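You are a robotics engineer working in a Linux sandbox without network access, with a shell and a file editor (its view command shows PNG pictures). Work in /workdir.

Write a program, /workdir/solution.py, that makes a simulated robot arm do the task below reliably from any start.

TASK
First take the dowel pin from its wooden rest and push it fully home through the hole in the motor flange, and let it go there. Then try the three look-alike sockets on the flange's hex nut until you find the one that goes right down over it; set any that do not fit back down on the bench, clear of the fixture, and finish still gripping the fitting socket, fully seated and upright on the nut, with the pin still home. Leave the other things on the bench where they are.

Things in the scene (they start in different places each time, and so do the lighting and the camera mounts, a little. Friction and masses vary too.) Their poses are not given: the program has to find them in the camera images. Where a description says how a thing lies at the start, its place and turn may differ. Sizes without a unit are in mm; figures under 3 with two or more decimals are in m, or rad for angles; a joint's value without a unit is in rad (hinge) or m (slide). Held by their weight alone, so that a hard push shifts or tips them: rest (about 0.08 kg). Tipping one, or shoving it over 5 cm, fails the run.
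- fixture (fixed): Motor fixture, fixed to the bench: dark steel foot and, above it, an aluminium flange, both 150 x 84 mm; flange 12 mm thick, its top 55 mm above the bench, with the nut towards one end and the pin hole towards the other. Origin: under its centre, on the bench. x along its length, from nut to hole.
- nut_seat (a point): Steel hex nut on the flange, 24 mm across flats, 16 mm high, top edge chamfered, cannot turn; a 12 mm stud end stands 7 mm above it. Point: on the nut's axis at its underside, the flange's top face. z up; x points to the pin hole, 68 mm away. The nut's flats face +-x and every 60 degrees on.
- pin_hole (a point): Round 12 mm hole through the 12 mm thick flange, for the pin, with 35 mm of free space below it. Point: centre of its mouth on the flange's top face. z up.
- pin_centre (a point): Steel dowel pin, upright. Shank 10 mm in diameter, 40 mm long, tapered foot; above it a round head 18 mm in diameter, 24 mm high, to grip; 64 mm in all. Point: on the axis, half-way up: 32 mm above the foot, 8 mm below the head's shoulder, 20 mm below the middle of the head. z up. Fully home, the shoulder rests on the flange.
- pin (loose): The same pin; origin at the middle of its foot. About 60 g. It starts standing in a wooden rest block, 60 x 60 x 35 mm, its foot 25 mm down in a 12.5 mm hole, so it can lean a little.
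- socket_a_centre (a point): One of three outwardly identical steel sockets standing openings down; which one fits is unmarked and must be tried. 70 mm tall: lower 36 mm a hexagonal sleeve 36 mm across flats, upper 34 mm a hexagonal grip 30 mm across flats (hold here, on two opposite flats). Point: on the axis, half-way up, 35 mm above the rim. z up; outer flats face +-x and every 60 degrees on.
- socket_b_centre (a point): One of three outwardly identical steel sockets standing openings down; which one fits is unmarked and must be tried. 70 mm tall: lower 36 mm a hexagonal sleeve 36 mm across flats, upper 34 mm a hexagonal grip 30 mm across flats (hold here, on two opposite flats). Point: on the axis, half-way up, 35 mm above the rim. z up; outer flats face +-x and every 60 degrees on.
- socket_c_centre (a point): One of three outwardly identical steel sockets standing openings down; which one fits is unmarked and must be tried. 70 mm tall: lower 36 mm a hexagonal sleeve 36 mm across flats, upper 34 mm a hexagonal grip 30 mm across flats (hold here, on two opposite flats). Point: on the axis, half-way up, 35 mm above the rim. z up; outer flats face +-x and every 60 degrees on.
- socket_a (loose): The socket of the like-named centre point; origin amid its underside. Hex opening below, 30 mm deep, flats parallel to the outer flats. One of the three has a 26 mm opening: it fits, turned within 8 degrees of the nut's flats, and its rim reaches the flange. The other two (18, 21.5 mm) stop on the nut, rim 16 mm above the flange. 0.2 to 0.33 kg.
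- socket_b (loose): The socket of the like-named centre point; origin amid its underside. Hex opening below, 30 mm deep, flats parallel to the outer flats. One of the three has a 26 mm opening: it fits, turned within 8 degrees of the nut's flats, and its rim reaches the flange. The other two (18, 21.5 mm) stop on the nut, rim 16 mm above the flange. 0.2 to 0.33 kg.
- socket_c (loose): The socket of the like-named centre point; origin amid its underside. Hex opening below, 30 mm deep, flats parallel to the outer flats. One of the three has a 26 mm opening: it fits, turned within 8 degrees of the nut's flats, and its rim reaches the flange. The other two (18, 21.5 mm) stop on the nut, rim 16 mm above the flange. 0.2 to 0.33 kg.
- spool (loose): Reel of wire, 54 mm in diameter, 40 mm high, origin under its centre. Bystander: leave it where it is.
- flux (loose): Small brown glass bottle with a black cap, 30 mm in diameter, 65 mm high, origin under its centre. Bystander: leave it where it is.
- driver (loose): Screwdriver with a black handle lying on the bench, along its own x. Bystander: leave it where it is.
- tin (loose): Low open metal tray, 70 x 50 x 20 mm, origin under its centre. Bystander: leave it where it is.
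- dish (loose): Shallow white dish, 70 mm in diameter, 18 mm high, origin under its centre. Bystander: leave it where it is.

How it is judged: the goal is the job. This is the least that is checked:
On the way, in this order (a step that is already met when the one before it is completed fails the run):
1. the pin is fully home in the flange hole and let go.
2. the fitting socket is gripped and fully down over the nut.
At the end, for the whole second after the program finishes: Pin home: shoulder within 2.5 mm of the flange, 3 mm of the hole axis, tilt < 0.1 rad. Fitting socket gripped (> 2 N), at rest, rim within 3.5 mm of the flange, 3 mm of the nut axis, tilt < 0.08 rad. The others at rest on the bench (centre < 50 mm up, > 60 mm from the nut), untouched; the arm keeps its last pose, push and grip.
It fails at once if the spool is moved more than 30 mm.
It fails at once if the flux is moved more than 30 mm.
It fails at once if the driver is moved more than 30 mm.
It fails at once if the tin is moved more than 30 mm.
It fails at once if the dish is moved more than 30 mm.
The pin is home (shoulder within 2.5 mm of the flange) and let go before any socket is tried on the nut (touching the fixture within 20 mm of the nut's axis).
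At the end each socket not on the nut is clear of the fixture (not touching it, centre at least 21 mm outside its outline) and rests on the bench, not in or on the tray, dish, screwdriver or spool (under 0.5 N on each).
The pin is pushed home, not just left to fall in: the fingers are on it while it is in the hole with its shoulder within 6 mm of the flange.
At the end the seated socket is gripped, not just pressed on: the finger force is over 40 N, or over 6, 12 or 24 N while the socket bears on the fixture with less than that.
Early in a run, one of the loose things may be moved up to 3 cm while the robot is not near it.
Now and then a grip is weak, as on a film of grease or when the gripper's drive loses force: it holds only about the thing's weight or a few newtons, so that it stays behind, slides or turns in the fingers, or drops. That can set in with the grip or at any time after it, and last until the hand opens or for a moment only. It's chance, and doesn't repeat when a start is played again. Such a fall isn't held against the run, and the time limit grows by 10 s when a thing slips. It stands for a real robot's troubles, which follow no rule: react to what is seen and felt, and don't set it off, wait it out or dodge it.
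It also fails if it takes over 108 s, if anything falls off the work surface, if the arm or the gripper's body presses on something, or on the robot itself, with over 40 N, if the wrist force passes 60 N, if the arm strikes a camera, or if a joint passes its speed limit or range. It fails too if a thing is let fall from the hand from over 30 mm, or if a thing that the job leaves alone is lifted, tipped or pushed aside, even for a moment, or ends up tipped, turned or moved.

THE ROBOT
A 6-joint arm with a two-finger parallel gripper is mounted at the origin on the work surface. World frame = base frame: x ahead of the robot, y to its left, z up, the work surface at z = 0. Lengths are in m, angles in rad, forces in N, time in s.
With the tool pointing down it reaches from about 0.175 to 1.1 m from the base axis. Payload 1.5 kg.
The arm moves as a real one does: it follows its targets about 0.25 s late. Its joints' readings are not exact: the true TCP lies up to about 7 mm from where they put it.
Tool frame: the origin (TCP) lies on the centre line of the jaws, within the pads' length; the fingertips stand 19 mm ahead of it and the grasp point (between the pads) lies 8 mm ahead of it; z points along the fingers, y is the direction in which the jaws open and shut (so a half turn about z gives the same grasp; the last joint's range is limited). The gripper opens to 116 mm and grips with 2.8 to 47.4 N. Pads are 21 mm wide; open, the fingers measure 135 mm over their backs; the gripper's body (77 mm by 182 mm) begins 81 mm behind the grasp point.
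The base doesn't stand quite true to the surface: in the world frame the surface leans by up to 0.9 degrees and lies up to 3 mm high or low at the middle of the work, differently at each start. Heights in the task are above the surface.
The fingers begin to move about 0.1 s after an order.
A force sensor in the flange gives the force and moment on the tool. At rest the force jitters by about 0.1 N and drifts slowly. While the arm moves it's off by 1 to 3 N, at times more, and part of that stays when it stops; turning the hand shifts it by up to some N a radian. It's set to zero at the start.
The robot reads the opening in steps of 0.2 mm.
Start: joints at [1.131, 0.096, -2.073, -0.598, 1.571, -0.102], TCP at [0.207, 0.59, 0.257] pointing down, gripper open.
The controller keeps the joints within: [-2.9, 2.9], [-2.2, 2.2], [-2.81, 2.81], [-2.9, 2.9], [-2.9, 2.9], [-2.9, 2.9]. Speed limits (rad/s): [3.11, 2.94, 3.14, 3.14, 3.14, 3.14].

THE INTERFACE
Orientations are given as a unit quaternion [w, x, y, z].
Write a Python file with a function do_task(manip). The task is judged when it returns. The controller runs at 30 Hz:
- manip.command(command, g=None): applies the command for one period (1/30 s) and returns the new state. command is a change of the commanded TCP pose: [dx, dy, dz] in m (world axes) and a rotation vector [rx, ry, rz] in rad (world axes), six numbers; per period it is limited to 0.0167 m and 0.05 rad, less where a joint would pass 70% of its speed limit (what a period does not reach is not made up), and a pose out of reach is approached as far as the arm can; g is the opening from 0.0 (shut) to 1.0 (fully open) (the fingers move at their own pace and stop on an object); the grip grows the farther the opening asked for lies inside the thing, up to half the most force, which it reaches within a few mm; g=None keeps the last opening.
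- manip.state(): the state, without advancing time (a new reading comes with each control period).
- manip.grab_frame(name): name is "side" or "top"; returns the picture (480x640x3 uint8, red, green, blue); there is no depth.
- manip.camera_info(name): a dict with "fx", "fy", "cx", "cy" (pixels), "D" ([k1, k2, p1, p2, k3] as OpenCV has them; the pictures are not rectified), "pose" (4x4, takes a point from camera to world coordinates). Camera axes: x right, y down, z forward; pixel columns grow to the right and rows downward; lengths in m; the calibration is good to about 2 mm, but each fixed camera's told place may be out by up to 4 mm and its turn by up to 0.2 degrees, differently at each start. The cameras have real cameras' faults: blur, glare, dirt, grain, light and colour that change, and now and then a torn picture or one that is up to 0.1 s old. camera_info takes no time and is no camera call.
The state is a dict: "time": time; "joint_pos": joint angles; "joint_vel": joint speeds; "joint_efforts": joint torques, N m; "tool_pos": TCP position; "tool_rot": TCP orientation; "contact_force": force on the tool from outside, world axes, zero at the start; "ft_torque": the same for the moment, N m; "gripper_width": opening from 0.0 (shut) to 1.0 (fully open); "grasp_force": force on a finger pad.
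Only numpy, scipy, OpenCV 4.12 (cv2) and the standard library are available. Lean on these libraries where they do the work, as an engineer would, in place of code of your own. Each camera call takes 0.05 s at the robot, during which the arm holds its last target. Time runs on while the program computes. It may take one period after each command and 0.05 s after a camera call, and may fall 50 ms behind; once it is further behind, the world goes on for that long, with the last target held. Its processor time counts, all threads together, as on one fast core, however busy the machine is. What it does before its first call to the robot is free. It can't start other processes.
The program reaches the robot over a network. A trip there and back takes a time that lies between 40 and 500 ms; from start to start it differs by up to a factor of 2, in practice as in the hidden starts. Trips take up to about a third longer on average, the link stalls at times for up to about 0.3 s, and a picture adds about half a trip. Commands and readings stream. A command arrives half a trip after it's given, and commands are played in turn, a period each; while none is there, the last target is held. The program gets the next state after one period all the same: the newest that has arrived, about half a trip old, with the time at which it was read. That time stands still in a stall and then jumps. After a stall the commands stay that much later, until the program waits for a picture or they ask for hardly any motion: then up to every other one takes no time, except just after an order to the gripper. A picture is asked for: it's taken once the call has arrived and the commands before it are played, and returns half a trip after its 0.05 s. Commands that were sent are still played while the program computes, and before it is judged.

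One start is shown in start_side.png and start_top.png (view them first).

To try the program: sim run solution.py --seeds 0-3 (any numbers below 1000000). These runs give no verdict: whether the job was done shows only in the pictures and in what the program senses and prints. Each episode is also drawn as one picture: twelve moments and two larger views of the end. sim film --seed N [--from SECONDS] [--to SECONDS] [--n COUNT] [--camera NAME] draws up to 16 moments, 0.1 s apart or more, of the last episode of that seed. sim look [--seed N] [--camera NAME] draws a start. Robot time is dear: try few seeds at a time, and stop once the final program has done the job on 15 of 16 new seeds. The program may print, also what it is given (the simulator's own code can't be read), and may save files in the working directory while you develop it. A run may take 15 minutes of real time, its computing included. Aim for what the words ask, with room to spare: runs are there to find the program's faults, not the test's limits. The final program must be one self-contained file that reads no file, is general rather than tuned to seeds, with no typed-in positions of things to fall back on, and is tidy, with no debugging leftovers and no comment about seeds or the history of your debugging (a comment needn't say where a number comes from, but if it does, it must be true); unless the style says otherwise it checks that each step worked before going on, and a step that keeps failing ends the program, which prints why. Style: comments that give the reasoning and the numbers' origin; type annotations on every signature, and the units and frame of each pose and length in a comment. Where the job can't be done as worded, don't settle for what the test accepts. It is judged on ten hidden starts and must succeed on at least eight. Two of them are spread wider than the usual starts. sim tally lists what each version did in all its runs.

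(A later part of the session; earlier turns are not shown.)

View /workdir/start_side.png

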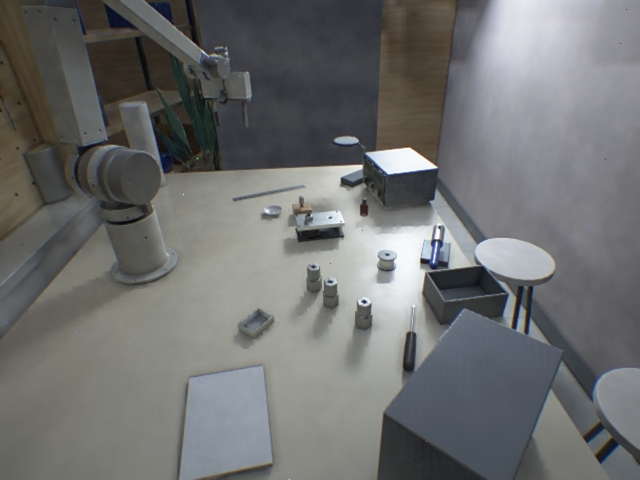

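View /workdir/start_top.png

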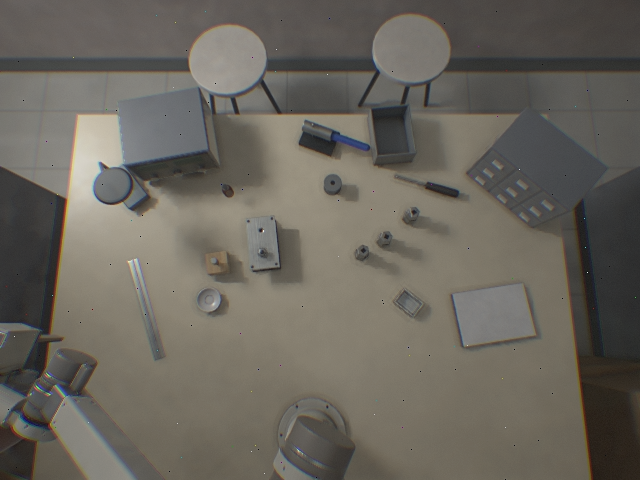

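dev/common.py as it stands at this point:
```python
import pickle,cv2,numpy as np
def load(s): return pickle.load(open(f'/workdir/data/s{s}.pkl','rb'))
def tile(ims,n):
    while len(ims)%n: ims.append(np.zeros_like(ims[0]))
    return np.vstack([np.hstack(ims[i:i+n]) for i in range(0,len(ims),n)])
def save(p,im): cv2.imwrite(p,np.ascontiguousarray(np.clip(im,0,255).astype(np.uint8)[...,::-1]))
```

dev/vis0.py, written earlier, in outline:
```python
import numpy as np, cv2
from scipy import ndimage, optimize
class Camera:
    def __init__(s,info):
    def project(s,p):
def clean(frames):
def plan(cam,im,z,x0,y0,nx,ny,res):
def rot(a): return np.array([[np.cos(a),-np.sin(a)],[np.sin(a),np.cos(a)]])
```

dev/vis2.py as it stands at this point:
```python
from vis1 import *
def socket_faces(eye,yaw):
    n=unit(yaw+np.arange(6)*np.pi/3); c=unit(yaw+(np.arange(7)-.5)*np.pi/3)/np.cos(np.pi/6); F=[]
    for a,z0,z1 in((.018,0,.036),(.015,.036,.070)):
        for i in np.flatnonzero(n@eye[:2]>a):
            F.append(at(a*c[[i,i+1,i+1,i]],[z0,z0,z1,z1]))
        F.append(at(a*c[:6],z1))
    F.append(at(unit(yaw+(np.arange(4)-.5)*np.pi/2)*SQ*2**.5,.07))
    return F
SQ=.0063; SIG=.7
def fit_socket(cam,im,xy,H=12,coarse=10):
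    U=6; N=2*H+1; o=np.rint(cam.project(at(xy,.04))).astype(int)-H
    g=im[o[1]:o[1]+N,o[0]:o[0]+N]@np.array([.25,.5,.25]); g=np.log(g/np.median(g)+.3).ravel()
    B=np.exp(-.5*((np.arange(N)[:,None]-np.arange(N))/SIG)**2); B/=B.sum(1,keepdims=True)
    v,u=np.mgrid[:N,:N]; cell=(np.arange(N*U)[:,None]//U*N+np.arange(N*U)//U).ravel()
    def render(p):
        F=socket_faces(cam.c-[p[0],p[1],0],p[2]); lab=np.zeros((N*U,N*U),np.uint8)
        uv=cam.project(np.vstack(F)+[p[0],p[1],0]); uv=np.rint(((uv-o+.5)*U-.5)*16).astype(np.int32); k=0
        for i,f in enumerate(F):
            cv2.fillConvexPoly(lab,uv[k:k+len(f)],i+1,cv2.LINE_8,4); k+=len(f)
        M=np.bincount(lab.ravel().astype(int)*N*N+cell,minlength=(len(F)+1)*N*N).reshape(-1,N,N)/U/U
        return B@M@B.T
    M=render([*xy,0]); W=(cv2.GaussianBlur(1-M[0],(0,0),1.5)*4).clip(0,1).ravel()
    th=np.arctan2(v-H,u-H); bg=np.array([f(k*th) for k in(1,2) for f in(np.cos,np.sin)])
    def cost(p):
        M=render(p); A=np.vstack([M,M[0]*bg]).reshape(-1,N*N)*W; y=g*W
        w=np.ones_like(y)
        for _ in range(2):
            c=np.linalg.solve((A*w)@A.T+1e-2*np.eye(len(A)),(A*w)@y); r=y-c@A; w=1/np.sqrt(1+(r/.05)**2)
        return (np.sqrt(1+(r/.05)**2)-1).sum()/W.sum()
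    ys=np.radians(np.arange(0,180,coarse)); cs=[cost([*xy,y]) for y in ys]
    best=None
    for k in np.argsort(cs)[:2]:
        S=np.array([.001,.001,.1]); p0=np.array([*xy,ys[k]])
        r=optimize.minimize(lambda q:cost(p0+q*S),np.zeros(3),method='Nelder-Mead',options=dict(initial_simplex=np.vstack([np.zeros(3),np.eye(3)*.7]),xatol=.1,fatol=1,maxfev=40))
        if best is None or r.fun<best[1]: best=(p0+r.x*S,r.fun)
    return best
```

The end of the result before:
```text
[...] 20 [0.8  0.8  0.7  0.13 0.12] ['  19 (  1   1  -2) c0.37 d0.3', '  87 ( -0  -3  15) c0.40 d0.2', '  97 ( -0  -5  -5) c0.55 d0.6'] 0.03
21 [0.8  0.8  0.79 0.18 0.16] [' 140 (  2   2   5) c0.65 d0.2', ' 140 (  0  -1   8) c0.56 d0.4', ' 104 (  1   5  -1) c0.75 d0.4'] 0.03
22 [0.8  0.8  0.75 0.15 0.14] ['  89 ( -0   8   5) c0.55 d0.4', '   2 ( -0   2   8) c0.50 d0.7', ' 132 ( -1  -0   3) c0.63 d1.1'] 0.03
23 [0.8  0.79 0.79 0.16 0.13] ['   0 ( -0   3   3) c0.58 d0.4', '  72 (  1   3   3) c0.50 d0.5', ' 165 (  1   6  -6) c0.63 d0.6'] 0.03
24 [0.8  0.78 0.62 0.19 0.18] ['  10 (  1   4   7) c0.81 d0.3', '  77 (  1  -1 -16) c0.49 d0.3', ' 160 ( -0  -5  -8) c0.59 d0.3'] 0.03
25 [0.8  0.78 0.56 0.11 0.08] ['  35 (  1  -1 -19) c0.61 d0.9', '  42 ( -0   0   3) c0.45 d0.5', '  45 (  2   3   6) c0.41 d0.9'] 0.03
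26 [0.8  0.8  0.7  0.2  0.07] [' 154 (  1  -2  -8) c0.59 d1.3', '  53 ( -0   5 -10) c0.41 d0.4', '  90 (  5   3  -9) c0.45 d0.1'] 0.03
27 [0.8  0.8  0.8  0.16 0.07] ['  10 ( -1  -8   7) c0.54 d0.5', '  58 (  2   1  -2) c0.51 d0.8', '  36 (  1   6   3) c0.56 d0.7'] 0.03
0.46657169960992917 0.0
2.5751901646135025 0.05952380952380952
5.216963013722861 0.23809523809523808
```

```bash
cd /workdir; for s in $(seq 48 139); do f=$(sim look --seed $s --camera top | sed 's/picture: //'); mv $f looks/top_$s.png; done; cd dev; python3 - <<'E'
from common import *; import vis2; from vis2 import *
items=[]
for s in range(0,28,2):
    d=load(s); cam=Camera(d['info']['top']); im=clean(d['top'][:2]); items+=[(cam,im,p) for p in sockets(cam,im)[0][:3]]
for SIG in(.35,.5,.6,.7):
  for SQ in(.0055,.0063,.007):
    vis2.SIG,vis2.SQ=SIG,SQ; print(SIG,SQ,np.mean([fit_socket(*i)[1] for i in items]).round(3))
ims=[cv2.imread(f'../looks/top_{s}.png')[120:350,130:520,::-1].astype(float) for s in range(28,76)]
save('/tmp/a.png',tile([i*140/np.median(i) for i in ims],5))
E
```

View /tmp/a.png

```text
0.35 0.0055 0.511
0.35 0.0063 0.575
0.35 0.007 0.671
0.5 0.0055 0.494
0.5 0.0063 0.559
0.5 0.007 0.645
0.6 0.0055 0.503
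0.6 0.0063 0.56
0.6 0.007 0.639
0.7 0.0055 0.517
0.7 0.0063 0.57
0.7 0.007 0.64
```

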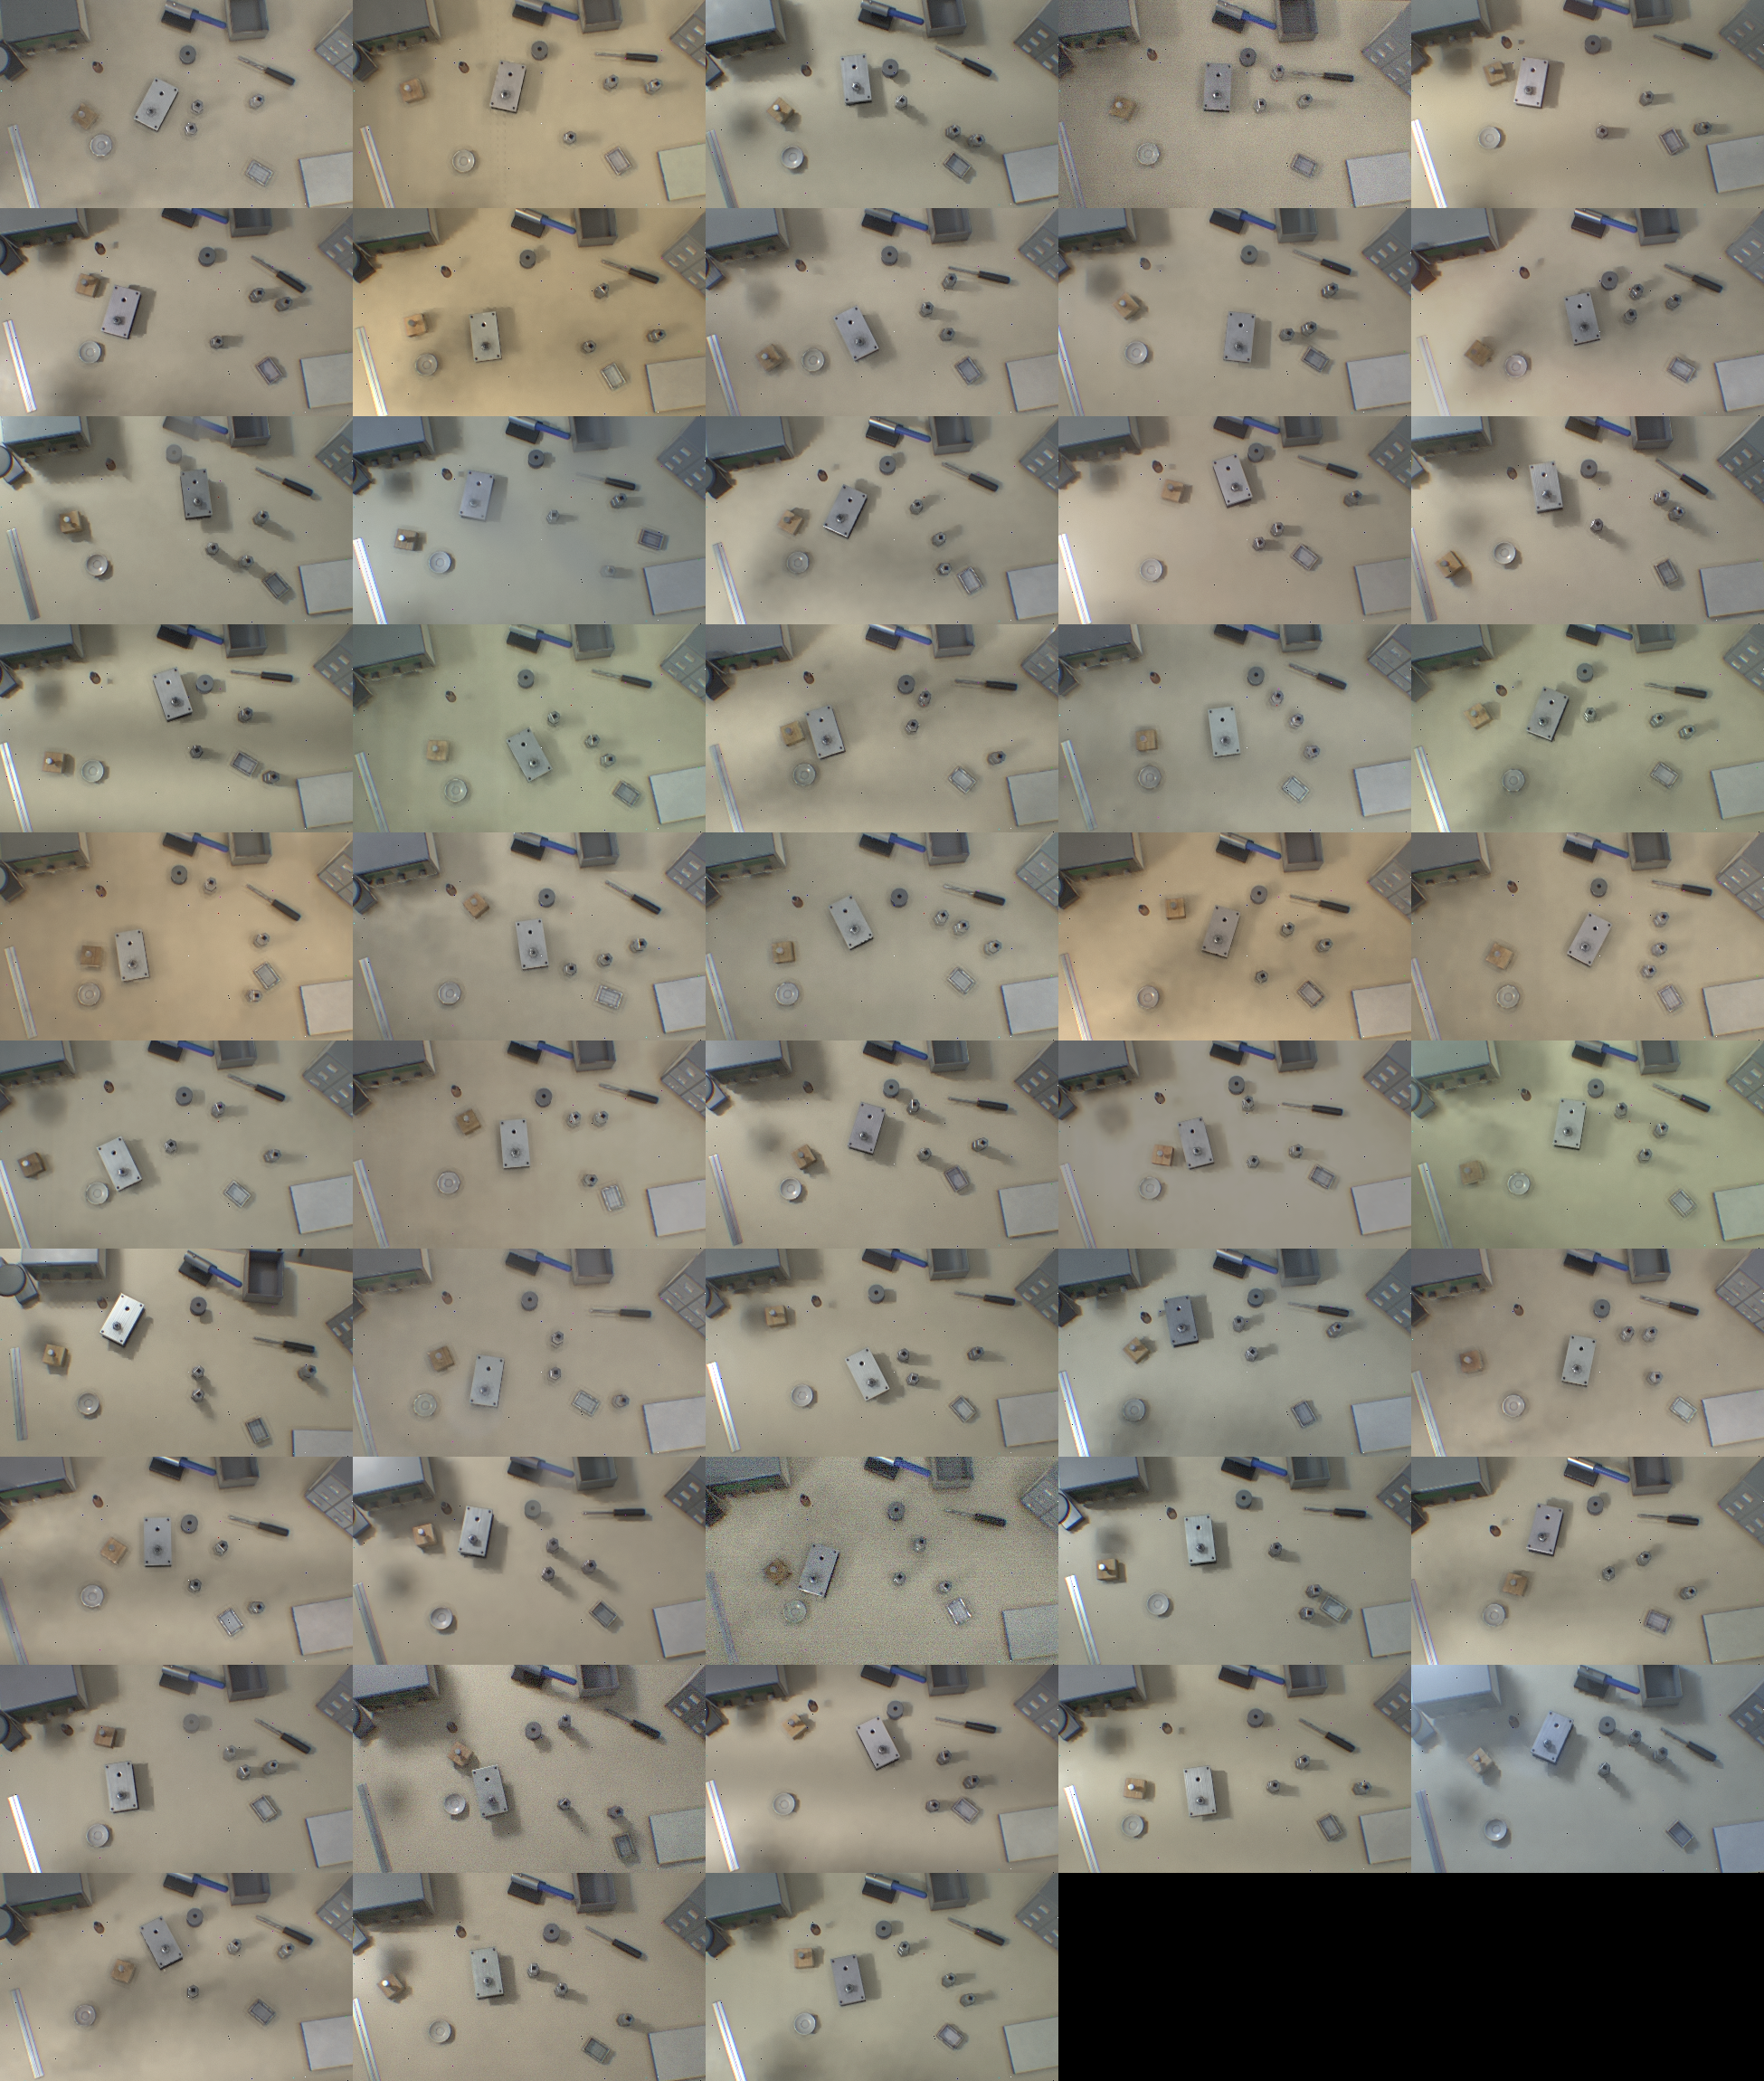

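```bash
cd /workdir/dev; python3 - <<'E'
from common import *
d=load(1)
save('/tmp/a.png',np.hstack([cv2.resize(d['top'][0][80:280,60:640],None,fx=2,fy=2),cv2.resize(d['side'][0][120:320,300:600],None,fx=2,fy=2)]))
E
```

View /tmp/a.png

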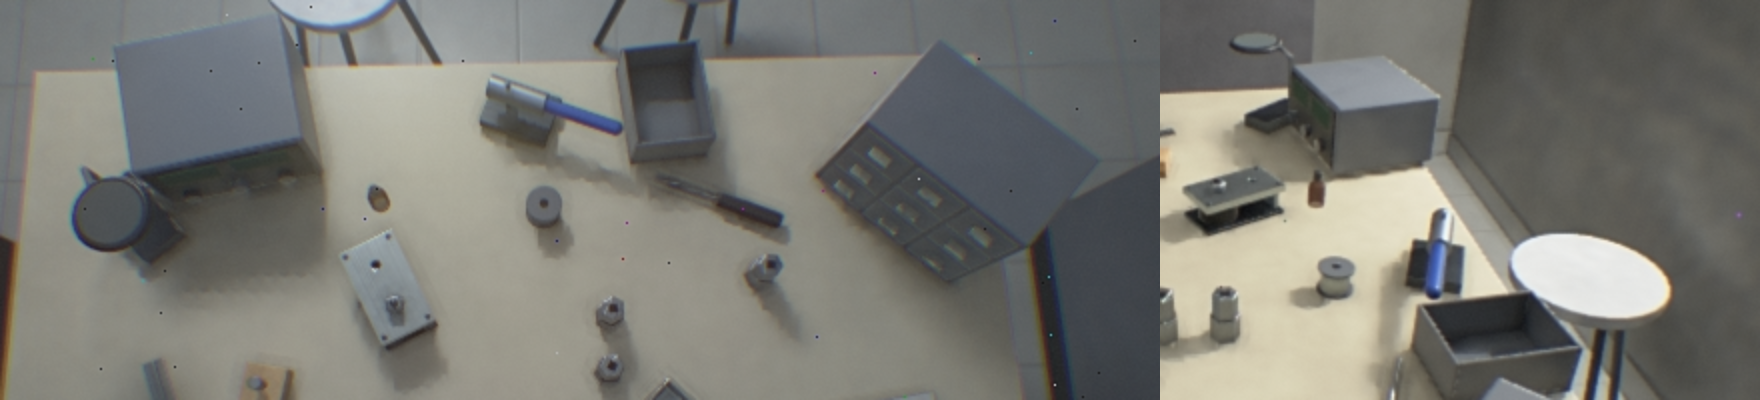

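```bash
cd /workdir/dev; python3 - <<'E'
from common import *; from vis0 import *
d=load(1); T=Camera(d['info']['top']); S=Camera(d['info']['side'])
def tri(a,b):
    a=np.array(a)/2+[60,80]; b=(np.array(b)-[1160,0])/2+[300,120]
    r=optimize.least_squares(lambda p:np.r_[T.project(p)-a,S.project(p)-b],[.6,0,.1]); return r.x.round(3),r.fun.round(1)
print('psu',tri((303,140),(1336,110)),'lamp',tri((110,212),(1255,42)),'cab',tri((868,122),(1497,380)))
E
```

```text
psu (array([0.767, 0.291, 0.125]), array([ 0. , -0.5, -0.5,  0.2])) lamp (array([0.651, 0.527, 0.177]), array([-0. , -0.6, -0.8,  0.3])) cab (array([ 0.753, -0.47 ,  0.187]), array([ 0.1, -1.4, -0.9,  0.4]))
```

```bash
cd /workdir/dev; cat > p1_head.py <<'E'
"""Push the dowel pin home, then find the socket that fits the nut and seat it.

The top camera finds the parts, but camera and arm disagree by up to a
centimetre and both fits have 1 mm of play. So the fingers first feel for the
flange and the nut, which ties the camera to the arm's own readings. Each part
is then gripped twice, from two sides, which leaves it centred in the hand.

Units are m, rad, N and s. Positions are in world axes, in one of two frames:
  seen frame  where the top camera puts a thing; heights are above the bench;
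  arm frame   where the joint readings put the middle of the fingertips.
A yaw is a turn about world z; the tool's yaw is the heading of its x axis, so
the jaws close along yaw + 90 degrees.
"""
from __future__ import annotations

from dataclasses import dataclass
from typing import Any, Callable, Sequence

import cv2
import numpy as np
from scipy import ndimage, optimize
from scipy.spatial.transform import Rotation

Array = np.ndarray
SIXTH = np.pi / 3  # rad, the turn after which a hexagon repeats

# Sizes from the task's description (m).
FLANGE_TOP = 0.055
FLANGE_HALF = np.array([0.075, 0.042])
NUT_FLATS, NUT_HEIGHT, STUD_HEIGHT = 0.024, 0.016, 0.023
NUT_TO_HOLE = 0.068
PIN_HEAD, PIN_SHANK, PIN_LENGTH = 0.018, 0.040, 0.064
PIN_FOOT_AT_REST, REST_TOP = 0.010, 0.035
SOCKET_TOP, SLEEVE_TOP = 0.070, 0.036
SOCKET_FLATS, SLEEVE_FLATS = 0.030, 0.036

# Measured in rectified top pictures (m; fixture frame, x from nut to hole).
SCREWS = np.array([[1, 1], [1, -1], [-1, 1], [-1, -1]]) * [0.0665, 0.034]
NUT_X = -0.032
DRIVE_HALF = 0.0055  # half the side of the dark square on top of a socket


class Failure(Exception):
    """A step has failed for good; the message says why."""


def heading(angle: Any) -> Array:
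    """Unit vector(s) in the horizontal plane at the given angle(s) (rad)."""
    return np.stack([np.cos(angle), np.sin(angle)], -1)


def turn(angle: float) -> Array:
    """2 x 2 rotation by angle (rad)."""
    return np.stack([heading(angle), heading(angle + np.pi / 2)], -1)


def wrap(angle: Any, period: float) -> Any:
    """The angle (rad) nearest zero that equals the given one modulo period."""
    return (angle + period / 2) % period - period / 2


def at_height(xy: Array, z: Any) -> Array:
    """Points (..., 3) from horizontal positions (..., 2) and heights (m)."""
    return np.concatenate([xy, np.broadcast_to(z, xy.shape[:-1])[..., None]], -1)

E
cat > p2_vision.py <<'E'

# ------------------------------------------------------------------ vision

# Plan views cover the bench in front of the robot (m, seen frame).
PLAN_ORIGIN, PLAN_CELL, PLAN_SIZE = np.array([0.20, -0.55]), 0.0015, (440, 733)
RING = heading(np.arange(24) * np.pi / 12)


@dataclass
class Pose:
    """Where a thing stands: xy (m) and yaw (rad), in the frame its user names."""
    xy: Array
    yaw: float = 0.0


class Camera:
    """A fixed camera's calibration."""

    def __init__(self, info: dict[str, Any]) -> None:
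        pose = np.asarray(info["pose"], float)
        self.axes, self.eye = pose[:3, :3], pose[:3, 3]  # world frame, m
        self.focal = np.array([info["fx"], info["fy"]])
        self.centre = np.array([info["cx"], info["cy"]])
        self.distortion = np.asarray(info["D"], float)
        self.plan_maps: dict[float, Array] = {}

    def project(self, points: Array) -> Array:
        """Pixels of world points (..., 3) (m). This is OpenCV's lens model, written
        out because cv2.projectPoints also builds a Jacobian, too slow for a plan view."""
        local = (points - self.eye) @ self.axes
        x, y = local[..., 0] / local[..., 2], local[..., 1] / local[..., 2]
        k1, k2, p1, p2, k3 = self.distortion
        r2 = x * x + y * y
        radial = 1 + r2 * (k1 + r2 * (k2 + r2 * k3))
        return self.centre + self.focal * np.stack(
            [x * radial + 2 * p1 * x * y + p2 * (r2 + 2 * x * x),
             y * radial + 2 * p2 * x * y + p1 * (r2 + 2 * y * y)], -1)

    def plan_map(self, height: float) -> Array:
        """The pixel of each plan cell, for the level plane at height (m)."""
        if height not in self.plan_maps:
            cells = np.stack(np.meshgrid(*map(np.arange, PLAN_SIZE)), -1)
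            points = at_height(PLAN_ORIGIN + PLAN_CELL * cells, height)
            self.plan_maps[height] = self.project(points).astype(np.float32)
        return self.plan_maps[height]


class Plan:
    """A picture rectified to one level plane, in which things at that height have
    their true size. Log channels make the lighting a mere offset."""

    def __init__(self, camera: Camera, picture: Array, height: float) -> None:
        flat = cv2.remap(picture, camera.plan_map(height), None, cv2.INTER_CUBIC,
                         borderMode=cv2.BORDER_REPLICATE)
        red, green, blue = cv2.split(np.log(flat.clip(0) + 5))
        self.grey = (red + 2 * green + blue) / 4
        # Steel is bluer than the cream bench and wood redder; shadows are neither.
        self.steel = self.above_bench(blue - (red + green) / 2)
        self.wood = self.above_bench(red - green)

    @staticmethod
    def above_bench(tint: Array) -> Array:
        """A tint less the bench's own, which is the median over a 0.25 m window."""
        coarse = cv2.resize(tint, None, fx=1 / 12, fy=1 / 12, interpolation=cv2.INTER_AREA)
        bench = cv2.resize(ndimage.median_filter(coarse, 15), PLAN_SIZE)
        return blur(tint, 0.0018) - bench


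def blur(layer: Array, sigma: float) -> Array:
    """A plan layer smoothed by a Gaussian of sigma (m)."""
    return cv2.GaussianBlur(layer, (0, 0), sigma / PLAN_CELL)


def sample(layer: Array, xy: Array) -> Array:
    """A plan layer's values at positions (..., 2) (m, seen frame)."""
    cells = (xy - PLAN_ORIGIN) / PLAN_CELL
    return ndimage.map_coordinates(layer, [cells[..., 1], cells[..., 0]], order=1, mode="nearest")


def peaks(layer: Array, floor: float) -> Array:
    """Positions (n, 2) (m, seen frame) of a plan layer's local maxima above floor."""
    tops = (layer == cv2.dilate(layer, np.ones((9, 9), np.uint8))) & (layer > floor)
    return PLAN_ORIGIN + PLAN_CELL * np.argwhere(tops)[:, ::-1]


def centroid(layer: Array, xy: Array, radius: float) -> Array:
    """Centre (m, seen frame) of the upper half of the bump within radius (m) of xy."""
    steps = np.linspace(-radius, radius, 21)
    offsets = np.stack(np.meshgrid(steps, steps), -1).reshape(-1, 2)
    offsets = offsets[np.hypot(*offsets.T) <= radius]
    for _ in range(2):
        values = sample(layer, xy + offsets)
        weights = (values - (values.max() + values.min()) / 2).clip(0) + 1e-9
        xy = xy + np.average(offsets, 0, weights)
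    return xy


def merge_frames(frames: Sequence[Array]) -> Array:
    """One float picture from several of a still scene, with stuck pixels mended."""
    picture = np.mean(np.array(frames, np.float32), 0)
    neighbours = np.array([[1, 1, 1], [1, 0, 1], [1, 1, 1]], np.uint8)
    stuck = ((picture > 1.25 * cv2.dilate(picture, neighbours) + 8)
             | (picture < 0.6 * cv2.erode(picture, neighbours) - 4)).any(2)
    picture[stuck] = cv2.medianBlur(picture, 3)[stuck]
    return picture


def find_fixture(camera: Camera, picture: Array) -> Pose | None:
    """The fixture's centre and x axis (seen frame), from its four dark corner screws."""
    plan = Plan(camera, picture, FLANGE_TOP)
    dots = blur(plan.grey, 0.005) - blur(plan.grey, 0.0022)
    # The black-hat answers to small dark spots only, not to dark edges.
    disc = cv2.getStructuringElement(cv2.MORPH_ELLIPSE, (11, 11))
    spots = np.minimum(cv2.morphologyEx(blur(plan.grey, 0.0018), cv2.MORPH_BLACKHAT, disc), 2.5 * dots)
    votes = np.sqrt(cv2.dilate(spots, np.ones((3, 3), np.uint8)).clip(0, 0.35))
    # Try each spot as one screw, at every yaw, with steel required in between.
    seeds = peaks(spots * (blur(plan.steel, 0.01) > 0), 0.06)
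    if not len(seeds):
        return None
    yaws = np.radians(np.arange(0, 360, 1.5))
    layouts = np.array([SCREWS @ turn(yaw).T for yaw in yaws])
    centres = seeds[:, None] - layouts[:, 0]
    scores = sample(votes, centres[:, :, None] + layouts).sum(-1)
    face = sample(blur(plan.steel, 0.003), centres[:, :, None] + 0.6 * layouts).min(-1)
    scores += 15 * face.clip(None, 0.05)
    for flat_index in np.argsort(-scores, None)[:10]:
        i, j = np.unravel_index(flat_index, scores.shape)
        found = np.array([centroid(dots, p, 0.006) for p in centres[i, j] + layouts[j]])
        # Fit to all four screws; failing that, leave out one that dirt or glare has spoilt.
        fits = [fit_screws(found, np.arange(4) != left_out) for left_out in (4, 0, 1, 2, 3)]
        pose, misfit = fits[0] if fits[0][1] < 0.0012 else min(fits[1:], key=lambda fit: fit[1])
        if misfit < 0.0012:
            # The screws can't tell the ends apart, but the flange is plain around the hole.
            ends = [pose.xy + side * NUT_X * heading(pose.yaw) for side in (1, -1)]
            around = np.vstack([0.013 * RING, 0.016 * RING, 0.019 * RING])
            busy = [sample(plan.grey, end + around).std() for end in ends]
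            return Pose(pose.xy, wrap(pose.yaw + np.pi * (busy[1] > busy[0]), 2 * np.pi))
    return None


def fit_screws(found: Array, used: Array) -> tuple[Pose, float]:
    """The pose that lays the used SCREWS on those found (m, seen frame), and the worst miss (m)."""
    model, seen = SCREWS[used] @ [1, 1j], found[used] @ [1, 1j]
    yaw = np.angle(np.vdot(model - model.mean(), seen - seen.mean()))
    centres = seen - model * np.exp(1j * yaw)
    centre = centres.mean()
    return Pose(np.array([centre.real, centre.imag]), yaw), np.abs(centres - centre).max()


def outside_flange(fixture: Pose, xy: Array) -> Any:
    """Distance (m) of positions (..., 2) from the flange's outline; 0 within it."""
    local = np.abs((xy - fixture.xy) @ turn(fixture.yaw))
    return np.linalg.norm((local - FLANGE_HALF).clip(0), axis=-1)


def find_pin(camera: Camera, picture: Array) -> Array | None:
    """The head (m, seen frame) of the pin standing in its rest: a steel spot amid wood."""
    # Seen from above, the head's outline is centred a little over half-way up it.
    height = PIN_FOOT_AT_REST + PIN_LENGTH - 0.010
    plan = Plan(camera, picture, height)
    woodiness = plan.wood - plan.steel / 2
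    broad = blur(woodiness, 0.012)
    blocks = peaks(broad, 0.04)
    if not len(blocks):
        return None
    # The brown bottle has the same tint but is too small to fill a 44 mm ring.
    filled = np.percentile(sample(woodiness, blocks[:, None] + 0.022 * RING), 25, axis=1)
    if filled.max() < 0.04:
        return None
    block = centroid(blur(woodiness.clip(0, filled.max()), 0.006), blocks[filled.argmax()], 0.05)
    # The head stands higher than the block's top, so the two are seen apart.
    middle = block + (block - camera.eye[:2]) * (height - REST_TOP) / (camera.eye[2] - height)
    spot = -blur(woodiness, 0.002)
    head = centroid(spot, centroid(spot, middle, 0.012), 0.014)
    contrast = np.median(sample(woodiness, head + 0.016 * RING)) + sample(spot, head[None])[0]
    if contrast < 0.3 * filled.max() or np.linalg.norm(head - middle) > 0.012:
        return None
    return head


def socket_candidates(camera: Camera, picture: Array) -> tuple[Array, Array]:
    """Positions (n, 2) (m, seen frame) and scores (0 to 1) of what may be upright sockets:
    a dark spot in a steel body of the right width, with bench around it."""
    plan = Plan(camera, picture, SOCKET_TOP)
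    dots = blur(plan.grey, 0.0075) - blur(plan.grey, 0.0033)
    xy = peaks(dots, 0.025)
    # The foot is seen displaced towards the point under the camera.
    foot = (camera.eye[:2] - xy) * SOCKET_TOP / camera.eye[2]
    top, side = xy[:, None] + 0.011 * RING, (xy + foot / 2)[:, None] + 0.013 * RING
    beyond = xy[:, None] + RING * (0.0225 + (foot @ RING.T).clip(0))[..., None]
    dark = (np.percentile(sample(plan.grey, top), 25, axis=1)
            - sample(plan.grey, xy[:, None] + 0.002 * RING).mean(1))
    body = np.percentile(sample(plan.steel, np.hstack([top, side])), 40, axis=1)
    around = np.percentile(sample(plan.steel, beyond), 60, axis=1).clip(0)
    scores = ((dark / 0.5).clip(0, 1) * (body / 0.05).clip(0, 1) * (body < 0.3)
              * (1.5 - 2 * around / body.clip(0.01)).clip(0, 1))
    order = np.argsort(-scores)[:8]
    return np.array([centroid(dots, p, 0.007) for p in xy[order]]), scores[order]


def socket_faces(eye: Array, yaw: float) -> list[Array]:
    """A socket's faces (m, about its foot) that face the eye, the farthest first."""
    normals = heading(yaw + SIXTH * np.arange(6))
    corners = heading(yaw + SIXTH * (np.arange(7) - 0.5)) / np.sqrt(3)
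    faces = []
    for flats, low, high in ((SLEEVE_FLATS, 0, SLEEVE_TOP), (SOCKET_FLATS, SLEEVE_TOP, SOCKET_TOP)):
        for i in np.flatnonzero(normals @ eye[:2] > flats / 2):
            faces.append(at_height(flats * corners[[i, i + 1, i + 1, i]], [low, low, high, high]))
        faces.append(at_height(flats * corners[:6], high))
    drive = heading(yaw + np.pi / 2 * (np.arange(4) - 0.5)) * DRIVE_HALF * np.sqrt(2)
    return faces + [at_height(drive, SOCKET_TOP)]


def fit_socket(camera: Camera, picture: Array, xy: Array) -> Pose:
    """The pose (seen frame; yaw = a flat's normal) of the socket near xy (m).

    A socket is only 13 pixels wide, too few to trace its outline. So it is drawn
    at a trial pose, each face takes the shade that suits the picture best, and
    the pose that leaves the least unexplained wins."""
    size, fine = 25, 6  # patch side (pixels), and drawing steps to a pixel
    corner = np.rint(camera.project(at_height(xy, SLEEVE_TOP))).astype(int) - size // 2
    patch = picture[corner[1]:corner[1] + size, corner[0]:corner[0] + size] @ [0.25, 0.5, 0.25]
    patch = np.log(patch / np.median(patch) + 0.3).ravel()
    pixel = np.arange(size * fine) // fine
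    pixel = (pixel[:, None] * size + pixel).ravel()

    def draw(pose: Array) -> Array:
        """How much of each pixel the bench (first) and each face cover; pose is x, y, yaw."""
        foot = at_height(pose[:2], 0.0)
        faces = socket_faces(camera.eye - foot, pose[2])
        outline = (camera.project(np.vstack(faces) + foot) - corner + 0.5) * fine - 0.5
        polygons = np.split(np.rint(16 * outline).astype(np.int32), np.cumsum([len(f) for f in faces[:-1]]))
        labels = np.zeros((size * fine, size * fine), np.uint8)
        for label, polygon in enumerate(polygons, 1):
            cv2.fillConvexPoly(labels, polygon, label, shift=4)
        cover = np.bincount(labels.ravel().astype(int) * size ** 2 + pixel, minlength=(len(faces) + 1) * size ** 2)
        return ndimage.gaussian_filter(cover.reshape(-1, size, size) / fine ** 2, (0, 0.55, 0.55))

    near = (4 * ndimage.gaussian_filter(1 - draw(np.append(xy, 0))[0], 1.5)).clip(0, 1).ravel()
    bearing = np.arctan2(*(np.mgrid[:size, :size] - size // 2))
    # Shadows make the bench's shade vary around the socket.
    shadows = np.array([wave(k * bearing) for k in (1, 2) for wave in (np.cos, np.sin)])

    def misfit(pose: Array) -> float:
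        """Robust (soft L1) residual, so that glints count for little; pose is x, y, yaw."""
        cover = draw(pose)
        basis = np.vstack([cover, cover[0] * shadows]).reshape(-1, size ** 2) * near
        loss = np.ones(size ** 2)
        for _ in range(2):
            weighted = basis / loss
            shades = np.linalg.solve(weighted @ basis.T + 0.01 * np.eye(len(basis)), weighted @ (patch * near))
            loss = np.hypot(1, (patch * near - shades @ basis) / 0.05)
        return float(loss.sum())

    # With the square on top, the look repeats only every half turn.
    starts = sorted((np.append(xy, yaw) for yaw in np.radians(np.arange(0, 180, 10))), key=misfit)
    steps = np.vstack([np.zeros(3), np.diag([0.0007, 0.0007, 0.07])])
    fits = [optimize.minimize(misfit, start, method="Nelder-Mead",
                              options={"initial_simplex": start + steps, "maxfev": 30}) for start in starts[:2]]
    best = min(fits, key=lambda fit: fit.fun).x
    return Pose(best[:2], best[2])

E
cat > vtest.py <<'E'
from common import *
import sys,time,os
exec(open('p1_head.py').read()+open('p2_vision.py').read())
np.set_printoptions(precision=2,suppress=True,linewidth=200)
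nom=load(5)['info']['top']; T=[]
for s in range(140):
    if os.path.exists(f'../data/s{s}.pkl'): d=load(s); cam=Camera(d['info']['top']); im=merge_frames(d['top'][:2])
    else: cam=Camera(nom); im=merge_frames([cv2.imread(f'../looks/top_{s}.png')[...,::-1]])
    t=time.time(); fx=find_fixture(cam,im); t1=time.time(); pin=find_pin(cam,im); t2=time.time(); xy,sc=socket_candidates(cam,im); t3=time.time()
    if fx is not None: k=outside_flange(fx,xy)>.005; xy,sc=xy[k],sc[k]
    bad=fx is None or abs(fx.yaw)>.6 or pin is None or sc[2]<.7 or sc[3]>.3
    if bad: print(s,fx and round(fx.yaw,2),pin,sc,xy[2:4].ravel())
    if pin is not None:
        c=cam.project(at_height(pin,.064)); o=np.rint(c).astype(int)-15; cr=im[o[1]:o[1]+31,o[0]:o[0]+31]; cr=cv2.resize(cr*140/cr.mean(),None,fx=3,fy=3,interpolation=cv2.INTER_CUBIC)
        cv2.circle(cr,tuple(np.rint((c-o+.5)*3-.5).astype(int).tolist()),1,(255,0,0),-1); T.append(cr)
print(t1-t,t2-t1,t3-t2); save('/tmp/a.png',tile(T,16))
E
python3 vtest.py
```

View /tmp/a.png

```text
0 -0.48 None [1.   1.   1.   0.49 0.3  0.29] [ 0.39 -0.18  0.75  0.17]
1 0.45 None [1.   1.   1.   0.29 0.28] [ 0.45 -0.13  0.42 -0.21]
2 -0.41 [0.63 0.28] [1.   1.   1.   0.45 0.27 0.25] [ 0.72 -0.1   0.43 -0.29]
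3 0.08 None [1.   1.   1.   0.32] [ 0.41 -0.21  0.37 -0.26]
4 -0.42 None [1.   1.   1.   0.36 0.29 0.29] [ 0.42 -0.05  0.38 -0.29]
5 -0.22 None [1.   1.   1.   0.44 0.39] [ 0.42 -0.02  0.68  0.49]
6 -0.12 [0.49 0.24] [1.   1.   1.   0.46 0.41] [ 0.6  -0.15  0.67 -0.39]
7 -0.27 None [1.   1.   1.   0.49 0.43] [ 0.54 -0.18  0.63 -0.38]
8 0.29 None [1.   1.   1.   0.26 0.24] [ 0.43 -0.25  0.37  0.46]
9 0.27 None [1.   1.   1.   0.57 0.51 0.39] [ 0.51 -0.2   0.81 -0.16]
10 -0.36 None [1.   1.   1.   0.45 0.42] [ 0.66 -0.18  0.69  0.2 ]
11 -0.47 None [1.   1.   1.   0.44 0.27] [ 0.58 -0.26  0.85 -0.07]
12 -0.32 None [1.   1.   1.   0.35 0.31] [ 0.5  -0.22  0.37  0.27]
13 -0.24 None [1.   1.   1.   0.38 0.35] [ 0.51 -0.23  0.42  0.48]
14 0.36 None [1.   1.   1.   0.55 0.44 0.28] [ 0.64 -0.09  0.8  -0.16]
15 -0.45 None [1.   1.   1.   0.62 0.4 ] [ 0.5  -0.23  0.69  0.5 ]
16 -0.15 None [1.   1.   0.96 0.48 0.44] [ 0.45 -0.33  0.68  0.49]
17 -0.13 None [1.   1.   1.   0.44 0.42] [ 0.67 -0.18  0.62 -0.42]
18 -0.42 [0.54 0.26] [1.   1.   1.   0.64 0.4  0.2 ] [ 0.46 -0.26  0.8  -0.16]
19 -0.44 [0.5  0.31] [1.   1.   1.   0.4  0.33 0.33] [ 0.51 -0.22  0.62 -0.43]
20 0.03 None [1.   1.   1.   0.45 0.36 0.34] [ 0.47 -0.22  0.66  0.19]
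21 -0.42 None [1.   1.   1.   0.35 0.33] [ 0.53 -0.08  0.83 -0.14]
22 0.15 None [1.   1.   1.   0.62 0.42] [ 0.44 -0.17  0.7   0.24]
23 -0.39 None [1.   1.   1.   0.68 0.43 0.43] [ 0.43 -0.25  0.86 -0.07]
24 0.01 None [1.   1.   1.   0.81 0.59] [ 0.5  -0.1   0.85 -0.06]
25 -0.13 None [1.   1.   1.   0.34 0.32] [ 0.45 -0.23  0.61  0.51]
26 0.21 None [1.   1.   1.   0.41 0.34 0.34] [ 0.58 -0.12  0.34  0.46]
27 -0.17 None [1.   1.   1.   0.47 0.33] [ 0.54 -0.23  0.4  -0.24]
28 -0.49 None [1.   1.   1.   0.29 0.25] [ 0.45 -0.07  0.59 -0.39]
29 -0.23 None [1.   1.   1.   0.31 0.29] [ 0.42 -0.15  0.33  0.43]
30 0.1 None [1.   1.   1.   0.58 0.58] [ 0.44 -0.25  0.84 -0.06]
31 1.71 [0.53 0.33] [1.   1.   1.   1.   0.84 0.56 0.5  0.43] [ 0.63 -0.17  0.54 -0.25]
32 -0.16 None [1.   1.   1.   0.35 0.34] [ 0.54 -0.22  0.68 -0.42]
33 None None [1.   1.   1.   1.   0.8  0.68 0.67 0.42] [0.6  0.16 0.47 0.19]
34 None None [1.   1.   1.   1.   0.78 0.68 0.63 0.43] [ 0.41 -0.21  0.6  -0.26]
35 0.45 [0.71 0.46] [1.   1.   1.   0.55 0.38 0.32] [ 0.54 -0.17  0.8  -0.18]
36 -0.12 None [1.   1.   1.   0.4  0.4  0.39] [ 0.47 -0.26  0.37  0.48]
37 0.21 [0.65 0.48] [1.   1.   1.   0.4  0.35] [ 0.59 -0.19  0.79 -0.19]
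38 0.1 None [1.   1.   1.   0.29 0.25] [ 0.39 -0.24  0.37 -0.23]
39 1.64 None [1.   0.96 0.74 0.73 0.67 0.37 0.33 0.29] [ 0.54 -0.11  0.55  0.18]
40 -0.44 None [1.   1.   1.   0.38 0.33] [ 0.57 -0.14  0.68  0.16]
41 0.31 None [1.   1.   1.   0.47 0.27] [ 0.45 -0.1   0.43 -0.25]
42 0.15 None [1.   1.   0.93 0.48 0.29] [ 0.54 -0.32  0.8  -0.17]
43 3.13 None [1.   1.   1.   1.   0.96 0.42 0.39 0.37] [ 0.45 -0.09  0.69  0.04]
44 0.48 None [1.   1.   1.   0.79 0.29 0.26] [ 0.42 -0.27  0.84 -0.07]
45 0.3 None [1.   1.   1.   0.42 0.29] [ 0.53 -0.13  0.65 -0.45]
46 0.12 None [1.   1.   1.   0.32] [ 0.62 -0.17  0.45  0.47]
47 -0.38 None [1.   1.   1.   0.31 0.3 ] [ 0.57 -0.04  0.85 -0.12]
48 0.15 None [1.   1.   1.   0.35 0.28] [ 0.34 -0.27  0.32 -0.26]
49 0.13 None [1.   1.   1.   0.63 0.56] [ 0.42 -0.16  0.6  -0.43]
50 None None [1.   1.   1.   1.   0.91 0.51 0.37 0.33] [ 0.55 -0.28  0.65  0.07]
51 -0.31 None [1.   1.   1.   0.35 0.3 ] [ 0.55 -0.2   0.33 -0.29]
52 -0.5 [0.47 0.25] [1.   1.   1.   0.38] [ 0.41 -0.22  0.66 -0.42]
53 0.44 None [1.   1.   1.   0.41 0.37] [ 0.52 -0.01  0.67 -0.37]
55 -0.3 None [1.   1.   1.   0.66 0.41] [ 0.65 -0.13  0.35  0.24]
56 0.24 [0.5 0.2] [1.   1.   0.89 0.43 0.35] [ 0.5  -0.22  0.62 -0.36]
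57 -0.17 None [1.   1.   1.   0.34 0.31] [ 0.49 -0.21  0.37 -0.31]
58 None None [1.   1.   1.   0.72 0.61 0.5  0.39 0.38] [ 0.46 -0.44  0.59  0.2 ]
59 -0.16 None [1.   1.   1.   0.28 0.23 0.23] [ 0.46 -0.11  0.47  0.52]
60 0.46 [0.66 0.31] [1.   1.   1.   0.44 0.3  0.3 ] [ 0.44 -0.12  0.34  0.44]
61 0.19 None [1.   1.   1.   0.48 0.47 0.46] [ 0.52 -0.08  0.33  0.45]
62 -0.22 None [1.   1.   1.   0.26 0.26] [ 0.59 -0.23  0.65 -0.37]
63 0.76 [0.57 0.17] [1.   1.   1.   1.   0.94 0.82 0.66 0.32] [ 0.45 -0.09  0.65  0.06]
64 -0.18 None [1.   1.   0.91 0.49 0.36] [ 0.58 -0.11  0.35 -0.28]
65 -0.01 None [1.   1.   1.   1.   0.68 0.49 0.43 0.29] [ 0.58 -0.15  0.47 -0.08]
66 0.11 None [1.   1.   1.   0.61 0.4 ] [ 0.36 -0.25  0.81 -0.2 ]
67 -0.23 [0.46 0.2 ] [1.   1.   1.   0.55 0.53] [ 0.53 -0.21  0.81 -0.11]
68 0.14 None [1.   1.   0.73 0.71 0.38] [ 0.58 -0.2   0.84 -0.08]
69 0.21 None [1.   1.   1.   0.59 0.34 0.3 ] [ 0.39 -0.3   0.64 -0.42]
70 0.44 None [1.   1.   1.   0.67 0.57 0.53] [ 0.56 -0.23  0.65 -0.38]
71 0.13 None [1.   1.   1.   0.39 0.35 0.35] [ 0.46 -0.43  0.33  0.43]
72 -0.42 None [1.   0.85 0.72 0.38 0.26] [ 0.57 -0.26  0.32 -0.33]
73 0.46 None [1.   1.   1.   0.72 0.49] [ 0.63 -0.22  0.7   0.22]
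74 0.14 [0.71 0.46] [1.   1.   1.   0.55 0.53] [ 0.49 -0.13  0.59 -0.37]
75 0.19 None [1.   1.   1.   1.   0.41 0.39] [ 0.62 -0.1   0.83 -0.08]
76 1.6 None [1.   1.   1.   1.   0.76 0.43 0.3  0.28] [ 0.52 -0.26  0.39 -0.34]
77 -0.2 None [1.   1.   1.   0.46 0.45] [ 0.62 -0.12  0.81 -0.16]
78 None None [1.   1.   1.   0.98 0.89 0.49 0.31 0.31] [ 0.62 -0.24  0.61  0.16]
79 -0.5 None [1.   1.   1.   0.35 0.27] [ 0.4  -0.1   0.8  -0.17]
80 0.06 None [1.   1.   1.   0.35 0.33] [ 0.58 -0.28  0.43 -0.31]
81 0.12 None [1.   1.   1.   0.48 0.45] [ 0.52 -0.08  0.81 -0.17]
82 0.44 None [1.   1.   1.   0.51 0.37] [ 0.48 -0.15  0.82 -0.19]
83 -0.19 None [1.   1.   1.   0.45 0.37] [ 0.49 -0.19  0.7   0.25]
84 0.36 None [1.   1.   1.   0.34 0.32 0.3 ] [ 0.54 -0.22  0.84 -0.12]
85 -0.02 None [1.   1.   1.   0.43 0.39 0.39] [ 0.57 -0.07  0.66 -0.37]
86 -0.14 [0.4  0.19] [1.   1.   1.   0.39 0.39] [ 0.49 -0.25  0.33  0.45]
87 -0.03 [0.44 0.32] [1.   1.   1.   0.91 0.87 0.34] [ 0.58 -0.16  0.68 -0.43]
88 0.17 None [1.   0.96 0.45 0.26 0.26 0.25] [ 0.6  -0.17  0.84 -0.11]
89 -0.51 None [1.   1.   1.   0.41 0.35 0.3 ] [ 0.64 -0.11  0.79 -0.19]
90 -0.08 None [0.65 0.61 0.41 0.34 0.23] [ 0.48 -0.39  0.84 -0.06]
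91 -0.21 [0.6  0.19] [1.   1.   1.   0.65 0.49] [ 0.43 -0.08  0.82 -0.19]
92 -0.17 None [1.   1.   1.   0.37 0.29] [ 0.57 -0.24  0.75  0.33]
93 -0.09 None [1.   1.   1.   0.92 0.37 0.3 ] [ 0.59 -0.25  0.84 -0.07]
94 -0.5 None [1.   1.   1.   0.6  0.54] [ 0.49 -0.25  0.85 -0.07]
95 None None [1.   1.   1.   1.   0.59 0.32 0.29 0.28] [ 0.37 -0.21  0.52  0.24]
96 -0.03 [0.58 0.18] [1.   1.   1.   0.53 0.36] [ 0.37 -0.21  0.66  0.24]
97 0.27 None [1.   1.   1.   0.65 0.44 0.32 0.18] [ 0.39 -0.2   0.61  0.16]
98 -0.25 None [1.   1.   1.   0.42 0.28] [ 0.5  -0.25  0.71  0.49]
99 0.44 None [1.   1.   1.   0.6  0.45 0.42] [ 0.53 -0.16  0.81 -0.14]
100 -0.45 None [1.   1.   1.   0.42 0.37] [ 0.59 -0.23  0.68 -0.37]
101 0.07 None [1.   1.   1.   0.48 0.41] [ 0.5  -0.16  0.72  0.19]
102 -0.2 None [1.   1.   1.   0.32 0.29] [ 0.53 -0.23  0.82 -0.1 ]
103 0.36 None [1.   1.   1.   0.28 0.23 0.22] [ 0.56 -0.12  0.48 -0.25]
104 -0.39 None [1.   1.   1.   0.37 0.36] [ 0.43 -0.18  0.67 -0.34]
105 -0.02 [0.6  0.14] [1.   1.   1.   0.5  0.47] [ 0.43 -0.2   0.61 -0.46]
106 -0.02 None [1.   1.   1.   0.79 0.54] [ 0.44 -0.16  0.67  0.47]
107 0.22 None [1.   1.   1.   0.59 0.3  0.27] [ 0.38 -0.22  0.67  0.22]
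108 -0.19 None [1.   1.   1.   0.74 0.39 0.36] [ 0.43 -0.23  0.83 -0.1 ]
109 -0.2 None [1.   1.   1.   0.53 0.37] [ 0.46 -0.22  0.35 -0.11]
110 -0.01 None [1.   1.   1.   0.82 0.35] [ 0.42 -0.15  0.84 -0.09]
111 0.16 None [1.   1.   1.   0.43 0.3  0.26] [ 0.43 -0.25  0.84 -0.07]
113 None None [1.   1.   1.   1.   1.   0.58 0.49 0.48] [ 0.6  -0.    0.45 -0.17]
114 -2.35 [0.51 0.22] [1.   1.   1.   1.   1.   0.95 0.52 0.3 ] [ 0.52 -0.09  0.55  0.  ]
115 0.32 None [1.   1.   0.88 0.4  0.36] [ 0.68 -0.2   0.37  0.46]
116 0.43 None [1.   0.52 0.45 0.41 0.22 0.2 ] [ 0.33  0.26  0.64 -0.24]
117 -0.15 [0.63 0.15] [1.   1.   1.   0.66 0.45] [ 0.51 -0.23  0.83 -0.09]
118 -0.27 None [1.   1.   1.   0.34 0.22] [ 0.51 -0.17  0.4  -0.28]
119 None None [1.   1.   1.   1.   0.86 0.49 0.37 0.35] [ 0.52 -0.06  0.6   0.06]
120 0.15 None [1.   1.   0.94 0.67 0.4 ] [ 0.84 -0.07  0.38 -0.23]
121 0.08 None [1.   1.   1.   0.46 0.34] [ 0.44 -0.09  0.83 -0.06]
122 None [0.72 0.44] [1.   1.   1.   0.75 0.64 0.42 0.35 0.31] [ 0.66 -0.18  0.64  0.07]
123 -2.35 None [1.   0.82 0.47 0.42 0.31 0.24 0.23] [ 0.6  -0.2   0.4   0.08]
124 0.24 None [1.   1.   1.   0.47 0.42 0.39] [ 0.51 -0.23  0.36 -0.21]
125 -0.31 None [1.   1.   0.97 0.26 0.18 0.17] [ 0.52 -0.13  0.39  0.45]
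126 0.48 None [1.   1.   1.   0.57 0.5  0.47] [ 0.43 -0.11  0.68  0.2 ]
127 0.39 None [1.   1.   1.   0.36 0.28 0.16] [ 0.45 -0.27  0.32 -0.29]
128 -0.1 None [1.   1.   1.   0.34 0.34 0.33] [ 0.49 -0.11  0.35  0.45]
129 0.4 None [1.   1.   1.   0.29 0.25 0.22] [ 0.47 -0.09  0.37 -0.35]
130 -1.48 None [1.   1.   1.   1.   1.   0.57 0.48 0.32] [ 0.67  0.04  0.5  -0.18]
131 -0.38 None [1.   1.   0.94 0.49 0.25 0.23] [ 0.51 -0.47  0.43 -0.28]
132 0.39 None [1.   1.   1.   0.52 0.4 ] [ 0.47 -0.12  0.83 -0.07]
133 None None [1.   1.   1.   1.   0.69 0.57 0.43 0.4 ] [ 0.48 -0.07  0.7   0.1 ]
134 0.28 None [1.   1.   1.   0.9  0.37 0.27] [ 0.54 -0.44  0.84  0.03]
135 0.48 None [1.   1.   1.   1.   0.47] [ 0.42 -0.25  0.5  -0.09]
136 -0.13 None [1.   1.   0.97 0.36 0.36] [ 0.62 -0.27  0.43  0.48]
137 None None [1.   1.   1.   1.   1.   0.44 0.37 0.37] [ 0.54 -0.13  0.54  0.04]
138 0.44 None [1.   1.   1.   0.66 0.31] [ 0.59 -0.24  0.68  0.26]
0.06271910667419434 0.03840303421020508 0.03759908676147461
```

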